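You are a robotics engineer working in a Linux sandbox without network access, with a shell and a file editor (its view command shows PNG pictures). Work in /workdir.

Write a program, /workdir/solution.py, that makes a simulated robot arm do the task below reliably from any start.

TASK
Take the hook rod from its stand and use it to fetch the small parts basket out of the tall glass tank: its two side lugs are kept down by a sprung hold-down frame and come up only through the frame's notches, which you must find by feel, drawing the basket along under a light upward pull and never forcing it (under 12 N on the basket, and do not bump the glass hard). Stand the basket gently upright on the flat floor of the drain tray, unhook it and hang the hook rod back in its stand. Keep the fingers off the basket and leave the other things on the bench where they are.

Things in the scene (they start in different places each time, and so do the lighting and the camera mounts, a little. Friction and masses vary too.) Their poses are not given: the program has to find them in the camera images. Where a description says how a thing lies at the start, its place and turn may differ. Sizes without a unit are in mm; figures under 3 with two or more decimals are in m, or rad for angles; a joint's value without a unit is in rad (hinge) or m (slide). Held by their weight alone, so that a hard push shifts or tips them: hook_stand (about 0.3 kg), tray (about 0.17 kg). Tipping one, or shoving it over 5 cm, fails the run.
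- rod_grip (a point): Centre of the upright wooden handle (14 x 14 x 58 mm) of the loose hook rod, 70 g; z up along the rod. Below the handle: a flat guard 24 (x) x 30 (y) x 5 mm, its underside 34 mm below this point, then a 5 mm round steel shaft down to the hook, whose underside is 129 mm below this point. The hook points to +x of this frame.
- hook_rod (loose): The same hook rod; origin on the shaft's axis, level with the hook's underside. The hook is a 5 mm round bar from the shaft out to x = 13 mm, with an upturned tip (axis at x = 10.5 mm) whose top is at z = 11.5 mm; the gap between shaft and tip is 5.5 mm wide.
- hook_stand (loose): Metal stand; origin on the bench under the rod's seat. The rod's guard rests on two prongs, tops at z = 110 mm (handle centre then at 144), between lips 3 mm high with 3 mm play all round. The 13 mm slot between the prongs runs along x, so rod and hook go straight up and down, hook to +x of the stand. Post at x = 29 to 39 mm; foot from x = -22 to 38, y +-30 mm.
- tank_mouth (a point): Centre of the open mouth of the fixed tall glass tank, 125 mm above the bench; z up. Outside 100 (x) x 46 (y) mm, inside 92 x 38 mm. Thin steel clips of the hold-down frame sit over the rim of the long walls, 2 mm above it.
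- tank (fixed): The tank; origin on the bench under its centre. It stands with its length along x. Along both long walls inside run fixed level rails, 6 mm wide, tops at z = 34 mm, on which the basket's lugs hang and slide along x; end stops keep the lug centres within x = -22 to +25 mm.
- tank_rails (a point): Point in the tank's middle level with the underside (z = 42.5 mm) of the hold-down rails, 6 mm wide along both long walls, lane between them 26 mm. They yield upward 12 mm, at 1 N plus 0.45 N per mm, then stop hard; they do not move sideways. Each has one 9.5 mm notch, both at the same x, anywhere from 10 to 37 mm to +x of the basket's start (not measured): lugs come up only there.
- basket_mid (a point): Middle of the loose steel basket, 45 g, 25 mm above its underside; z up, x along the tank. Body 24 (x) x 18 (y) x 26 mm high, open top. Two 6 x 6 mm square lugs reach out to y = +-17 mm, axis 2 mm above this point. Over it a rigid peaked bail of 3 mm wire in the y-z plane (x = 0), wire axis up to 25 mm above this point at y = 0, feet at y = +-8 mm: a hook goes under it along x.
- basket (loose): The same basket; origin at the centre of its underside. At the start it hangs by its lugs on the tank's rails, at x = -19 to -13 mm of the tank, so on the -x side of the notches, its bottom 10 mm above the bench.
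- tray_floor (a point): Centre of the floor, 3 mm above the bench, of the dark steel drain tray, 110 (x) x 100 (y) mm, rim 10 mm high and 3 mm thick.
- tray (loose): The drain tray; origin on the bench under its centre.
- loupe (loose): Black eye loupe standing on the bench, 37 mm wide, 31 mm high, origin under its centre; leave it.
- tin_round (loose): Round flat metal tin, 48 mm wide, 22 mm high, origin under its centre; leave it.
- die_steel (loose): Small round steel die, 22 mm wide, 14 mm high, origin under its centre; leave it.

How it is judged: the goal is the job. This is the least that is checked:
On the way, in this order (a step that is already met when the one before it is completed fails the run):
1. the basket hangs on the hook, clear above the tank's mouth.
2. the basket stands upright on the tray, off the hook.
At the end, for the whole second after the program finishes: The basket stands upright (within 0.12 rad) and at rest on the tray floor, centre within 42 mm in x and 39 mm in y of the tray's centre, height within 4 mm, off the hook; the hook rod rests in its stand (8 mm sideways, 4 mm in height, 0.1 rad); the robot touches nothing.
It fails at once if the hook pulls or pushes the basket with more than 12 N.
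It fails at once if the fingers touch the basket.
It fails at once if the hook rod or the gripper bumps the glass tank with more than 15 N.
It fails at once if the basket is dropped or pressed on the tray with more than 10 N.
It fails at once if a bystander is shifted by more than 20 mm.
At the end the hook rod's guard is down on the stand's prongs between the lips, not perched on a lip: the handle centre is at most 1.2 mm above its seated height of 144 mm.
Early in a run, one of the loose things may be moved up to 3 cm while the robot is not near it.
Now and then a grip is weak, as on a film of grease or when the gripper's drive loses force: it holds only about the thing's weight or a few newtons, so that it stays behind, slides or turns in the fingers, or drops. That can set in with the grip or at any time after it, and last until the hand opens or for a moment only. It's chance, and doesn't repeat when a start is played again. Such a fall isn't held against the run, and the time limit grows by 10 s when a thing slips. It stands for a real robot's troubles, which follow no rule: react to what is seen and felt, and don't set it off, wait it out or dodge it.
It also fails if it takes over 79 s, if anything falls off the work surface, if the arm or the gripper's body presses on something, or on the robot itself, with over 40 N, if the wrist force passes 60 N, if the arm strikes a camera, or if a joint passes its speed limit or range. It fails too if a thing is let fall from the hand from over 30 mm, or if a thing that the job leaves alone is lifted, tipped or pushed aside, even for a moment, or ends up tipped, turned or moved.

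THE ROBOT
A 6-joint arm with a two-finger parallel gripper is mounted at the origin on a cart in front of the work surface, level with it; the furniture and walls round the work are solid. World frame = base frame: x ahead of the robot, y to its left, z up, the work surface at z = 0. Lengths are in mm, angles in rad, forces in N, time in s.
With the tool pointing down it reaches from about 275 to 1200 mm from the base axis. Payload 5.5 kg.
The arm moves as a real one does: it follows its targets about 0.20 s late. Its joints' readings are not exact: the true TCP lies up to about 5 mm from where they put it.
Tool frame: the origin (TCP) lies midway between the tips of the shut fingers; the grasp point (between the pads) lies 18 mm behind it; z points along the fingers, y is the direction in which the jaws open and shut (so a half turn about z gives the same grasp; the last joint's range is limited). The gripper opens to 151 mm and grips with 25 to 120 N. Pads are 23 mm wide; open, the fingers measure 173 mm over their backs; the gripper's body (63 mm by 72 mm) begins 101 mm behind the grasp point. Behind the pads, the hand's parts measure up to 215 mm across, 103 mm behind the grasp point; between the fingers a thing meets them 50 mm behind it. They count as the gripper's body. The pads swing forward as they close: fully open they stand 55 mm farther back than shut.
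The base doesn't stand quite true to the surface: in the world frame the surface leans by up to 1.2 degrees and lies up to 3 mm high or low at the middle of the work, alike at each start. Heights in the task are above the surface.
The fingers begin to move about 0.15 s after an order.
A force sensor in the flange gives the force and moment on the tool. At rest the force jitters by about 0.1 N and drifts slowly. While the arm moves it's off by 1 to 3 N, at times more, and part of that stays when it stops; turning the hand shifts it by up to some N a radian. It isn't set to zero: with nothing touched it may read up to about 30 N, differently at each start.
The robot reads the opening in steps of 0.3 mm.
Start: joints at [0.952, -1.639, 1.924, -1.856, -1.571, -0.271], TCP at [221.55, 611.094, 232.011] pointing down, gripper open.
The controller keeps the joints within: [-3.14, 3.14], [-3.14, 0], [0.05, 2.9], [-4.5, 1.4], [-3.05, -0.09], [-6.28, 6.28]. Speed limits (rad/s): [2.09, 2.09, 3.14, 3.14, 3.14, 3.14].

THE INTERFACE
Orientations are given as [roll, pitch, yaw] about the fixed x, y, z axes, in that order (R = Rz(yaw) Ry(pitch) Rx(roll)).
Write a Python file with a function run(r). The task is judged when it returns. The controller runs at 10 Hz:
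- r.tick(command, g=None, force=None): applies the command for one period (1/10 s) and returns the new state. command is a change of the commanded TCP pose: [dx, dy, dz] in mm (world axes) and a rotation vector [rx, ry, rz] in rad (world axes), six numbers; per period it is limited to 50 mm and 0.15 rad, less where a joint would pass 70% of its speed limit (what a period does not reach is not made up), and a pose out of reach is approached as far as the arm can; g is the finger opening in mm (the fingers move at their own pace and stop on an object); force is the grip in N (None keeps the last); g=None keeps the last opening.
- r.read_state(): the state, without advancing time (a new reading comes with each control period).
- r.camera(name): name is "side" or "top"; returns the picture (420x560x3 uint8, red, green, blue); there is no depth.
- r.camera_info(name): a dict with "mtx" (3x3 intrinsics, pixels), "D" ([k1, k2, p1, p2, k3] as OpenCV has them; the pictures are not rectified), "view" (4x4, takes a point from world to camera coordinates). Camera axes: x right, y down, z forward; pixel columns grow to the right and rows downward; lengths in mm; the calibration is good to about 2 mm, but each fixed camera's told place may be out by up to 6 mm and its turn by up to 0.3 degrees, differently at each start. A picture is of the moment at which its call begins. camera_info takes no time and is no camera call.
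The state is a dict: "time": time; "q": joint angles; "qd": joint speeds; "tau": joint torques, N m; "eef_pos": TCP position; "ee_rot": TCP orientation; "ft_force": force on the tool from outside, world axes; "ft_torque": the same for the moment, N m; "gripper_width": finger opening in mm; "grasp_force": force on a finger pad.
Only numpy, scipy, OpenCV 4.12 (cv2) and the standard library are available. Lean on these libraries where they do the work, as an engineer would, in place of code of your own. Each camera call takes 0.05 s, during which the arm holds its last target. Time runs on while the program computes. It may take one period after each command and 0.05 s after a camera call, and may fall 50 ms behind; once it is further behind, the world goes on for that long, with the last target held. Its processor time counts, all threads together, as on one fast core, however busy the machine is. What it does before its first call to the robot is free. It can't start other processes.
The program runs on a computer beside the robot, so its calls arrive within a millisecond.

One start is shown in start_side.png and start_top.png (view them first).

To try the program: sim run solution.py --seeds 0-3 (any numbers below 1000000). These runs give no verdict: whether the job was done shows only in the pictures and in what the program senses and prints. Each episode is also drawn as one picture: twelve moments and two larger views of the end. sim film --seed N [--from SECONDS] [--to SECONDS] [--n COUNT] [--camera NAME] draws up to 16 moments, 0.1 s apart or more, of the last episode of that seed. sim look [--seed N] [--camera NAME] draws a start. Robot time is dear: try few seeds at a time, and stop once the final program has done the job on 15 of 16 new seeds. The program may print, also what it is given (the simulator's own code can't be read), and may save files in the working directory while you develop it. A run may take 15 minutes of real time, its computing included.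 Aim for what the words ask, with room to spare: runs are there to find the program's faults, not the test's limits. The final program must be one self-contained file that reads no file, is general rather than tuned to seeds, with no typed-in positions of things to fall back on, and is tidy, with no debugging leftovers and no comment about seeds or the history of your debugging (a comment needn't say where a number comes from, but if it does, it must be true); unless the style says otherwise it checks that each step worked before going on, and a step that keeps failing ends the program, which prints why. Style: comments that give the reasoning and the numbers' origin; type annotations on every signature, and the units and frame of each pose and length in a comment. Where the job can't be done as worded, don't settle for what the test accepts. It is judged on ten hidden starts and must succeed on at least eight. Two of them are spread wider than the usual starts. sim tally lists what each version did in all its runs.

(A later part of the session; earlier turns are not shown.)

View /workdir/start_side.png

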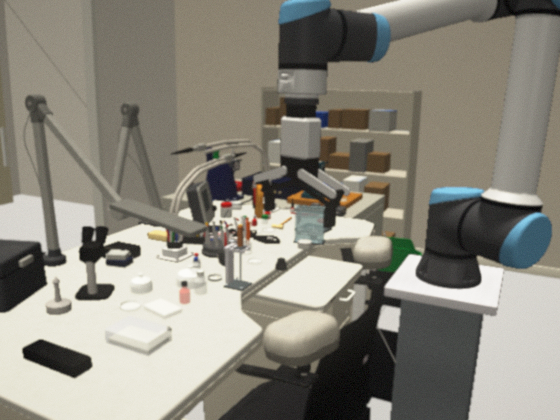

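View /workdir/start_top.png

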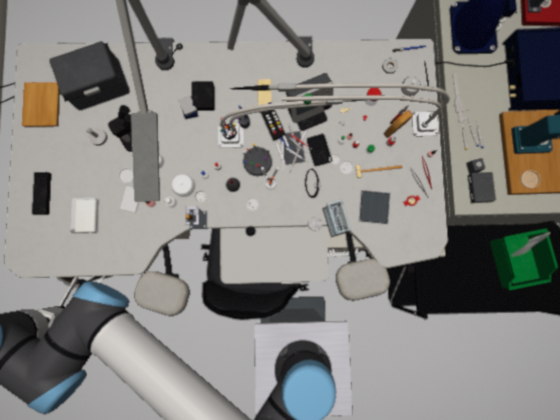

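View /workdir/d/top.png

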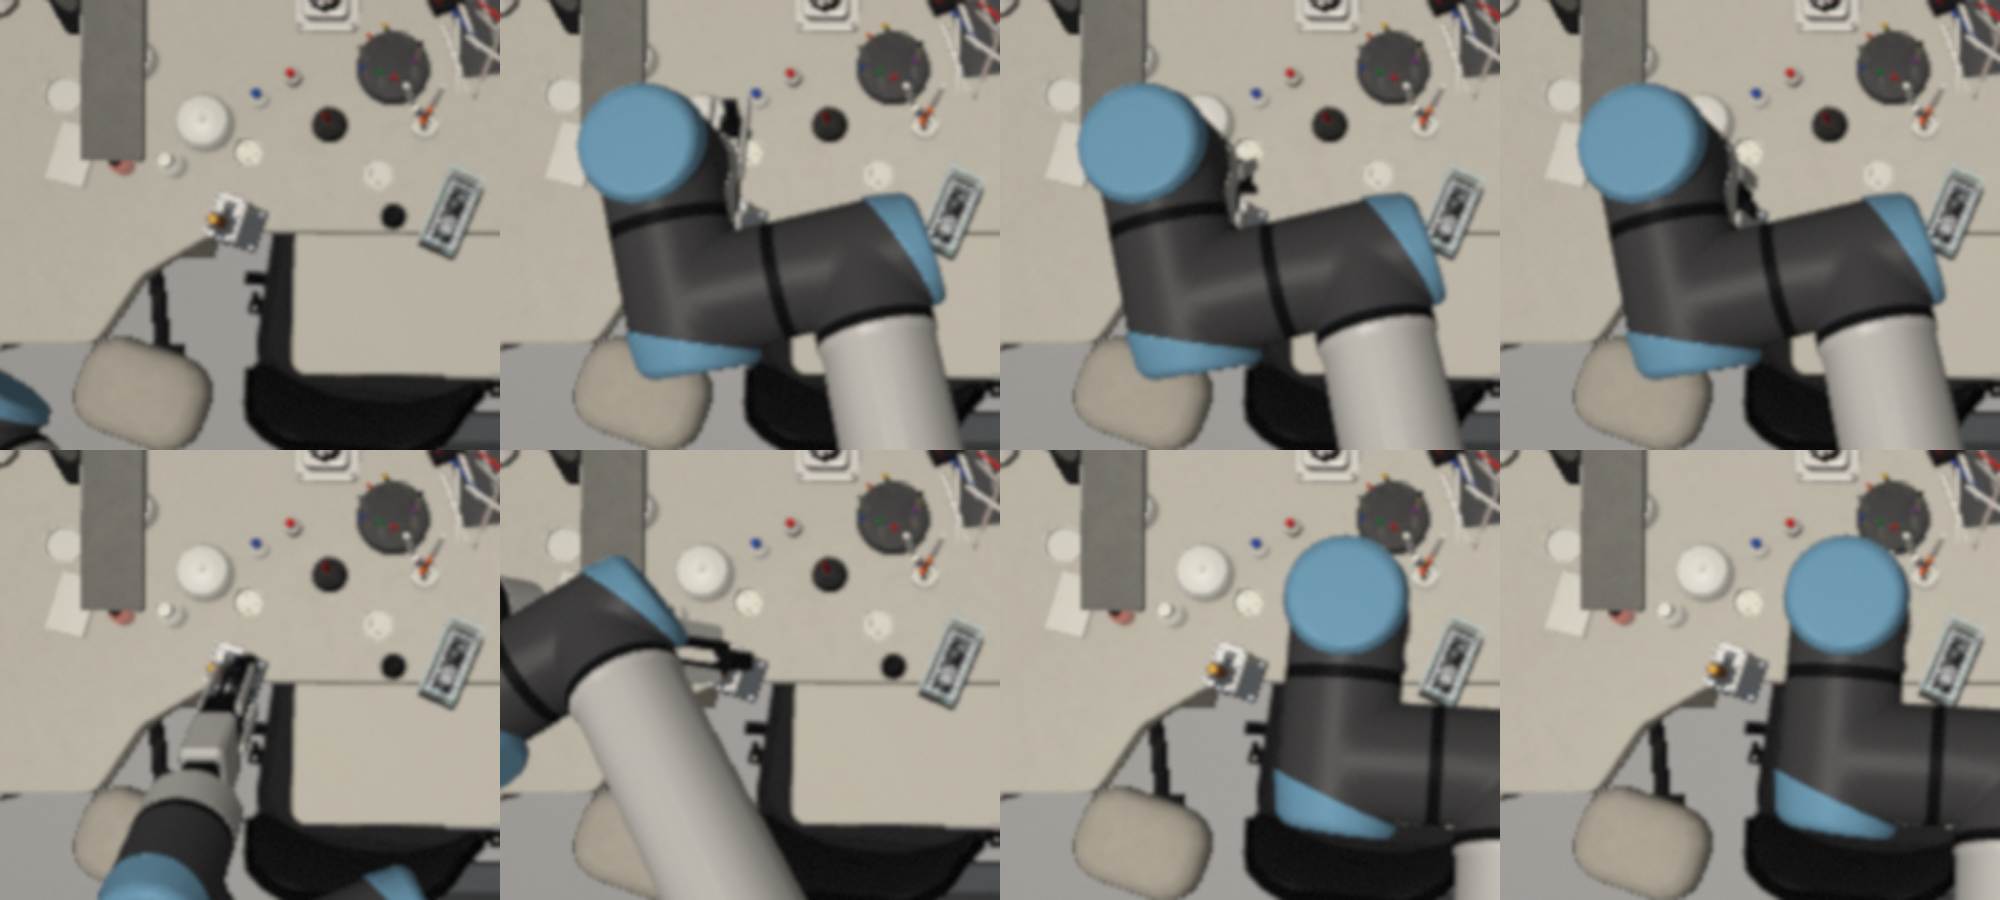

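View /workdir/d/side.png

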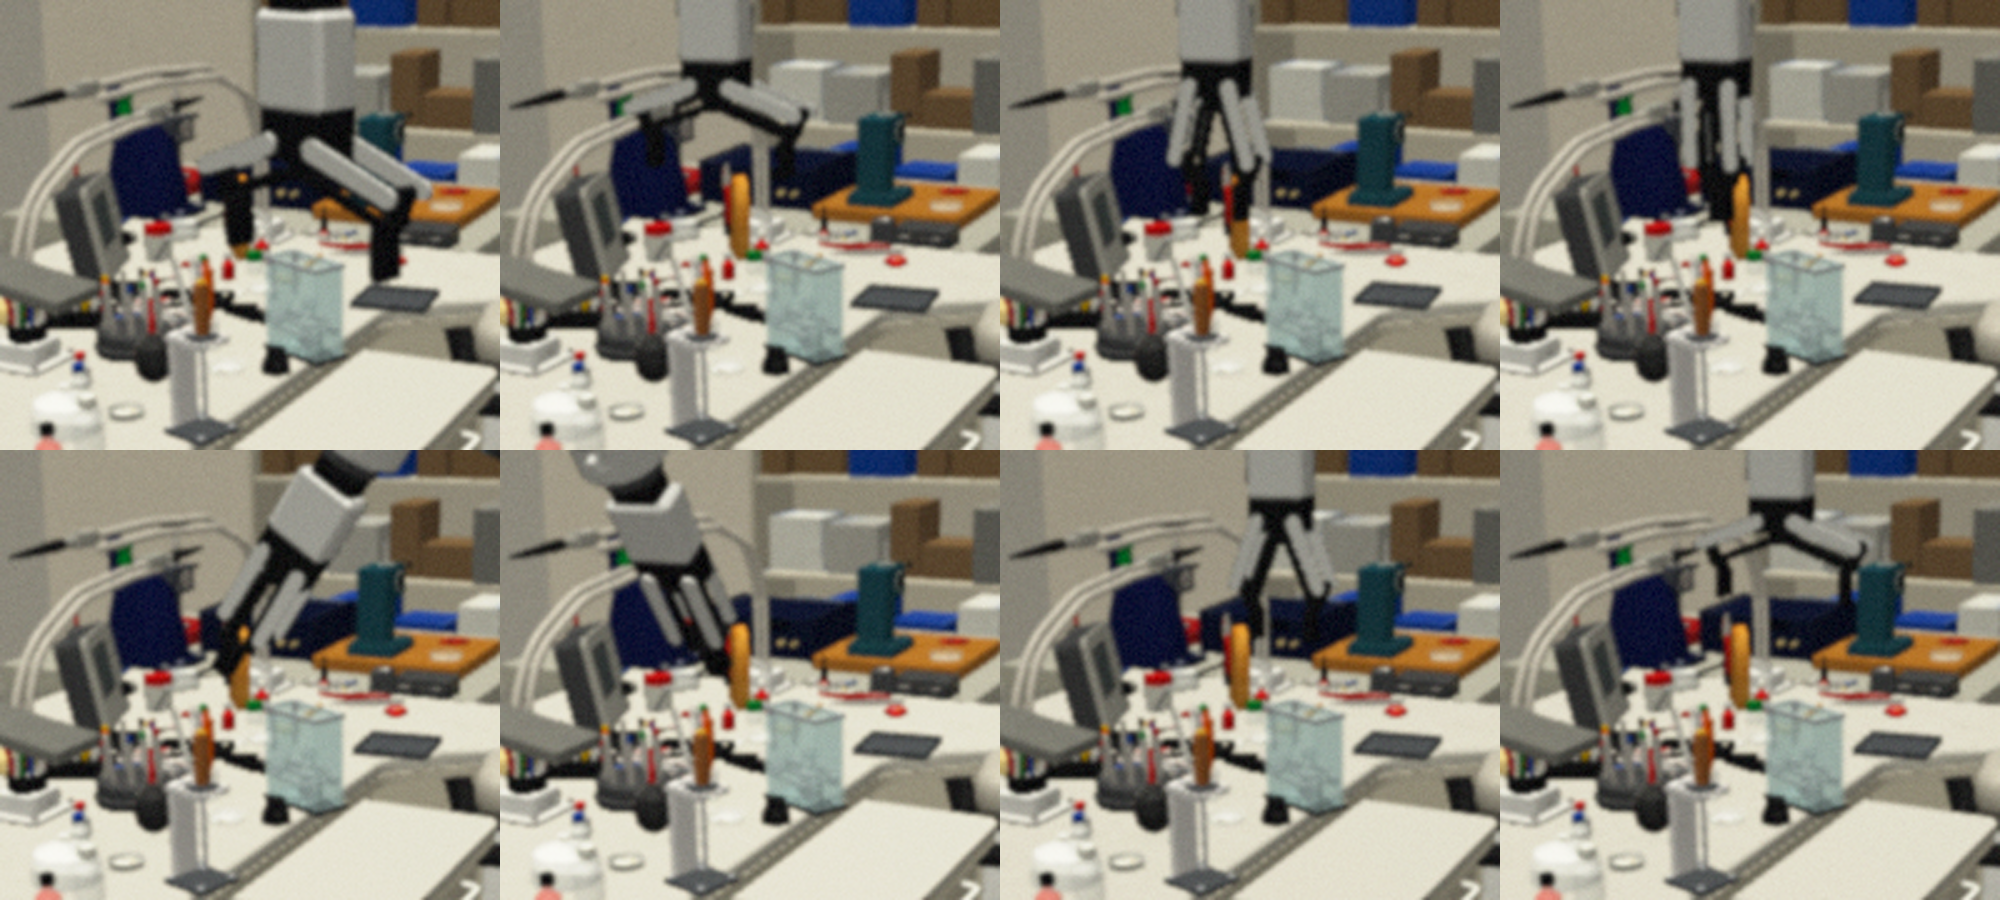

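```bash
cd /workdir; cat > v4.py <<'E'
import pickle,glob,cv2,numpy as np
fs=sorted(glob.glob('d/s0*.pkl'))
rows=[]
for i in (0,5,6,8,13,15,17):
    d=pickle.load(open(fs[i],'rb'));r=[]
    for c,(x0,y0,x1,y1) in (('top',(140,120,440,280)),('side',(190,170,380,330))):
        im=np.array(d[c],np.float32).mean(0)[y0:y1,x0:x1]+8
        L=np.log(im);t=L[...,2]-L[...,0];t-=np.median(t)
        o=np.clip(128+t*600,0,255).astype(np.uint8)
        r+= [np.clip(im[...,::-1],0,255).astype(np.uint8),cv2.cvtColor(o,8)]
    rows.append(np.hstack(r))
cv2.imwrite('d/a.png',cv2.resize(np.vstack(rows),None,fx=1.8,fy=1.8))
ims=[]
for i in (1,4,9,13,18,0):
    d=pickle.load(open(fs[i],'rb'))
    im=np.array(d['side'],np.float32).mean(0)[185:305,200:330,::-1].astype(np.uint8)
    ims.append(cv2.resize(im,None,fx=5,fy=5,interpolation=cv2.INTER_LANCZOS4))
cv2.imwrite('d/b.png',np.vstack([np.hstack(ims[:3]),np.hstack(ims[3:])]))
E
python3 v4.py
```

View /workdir/d/a.png

View /workdir/d/b.png

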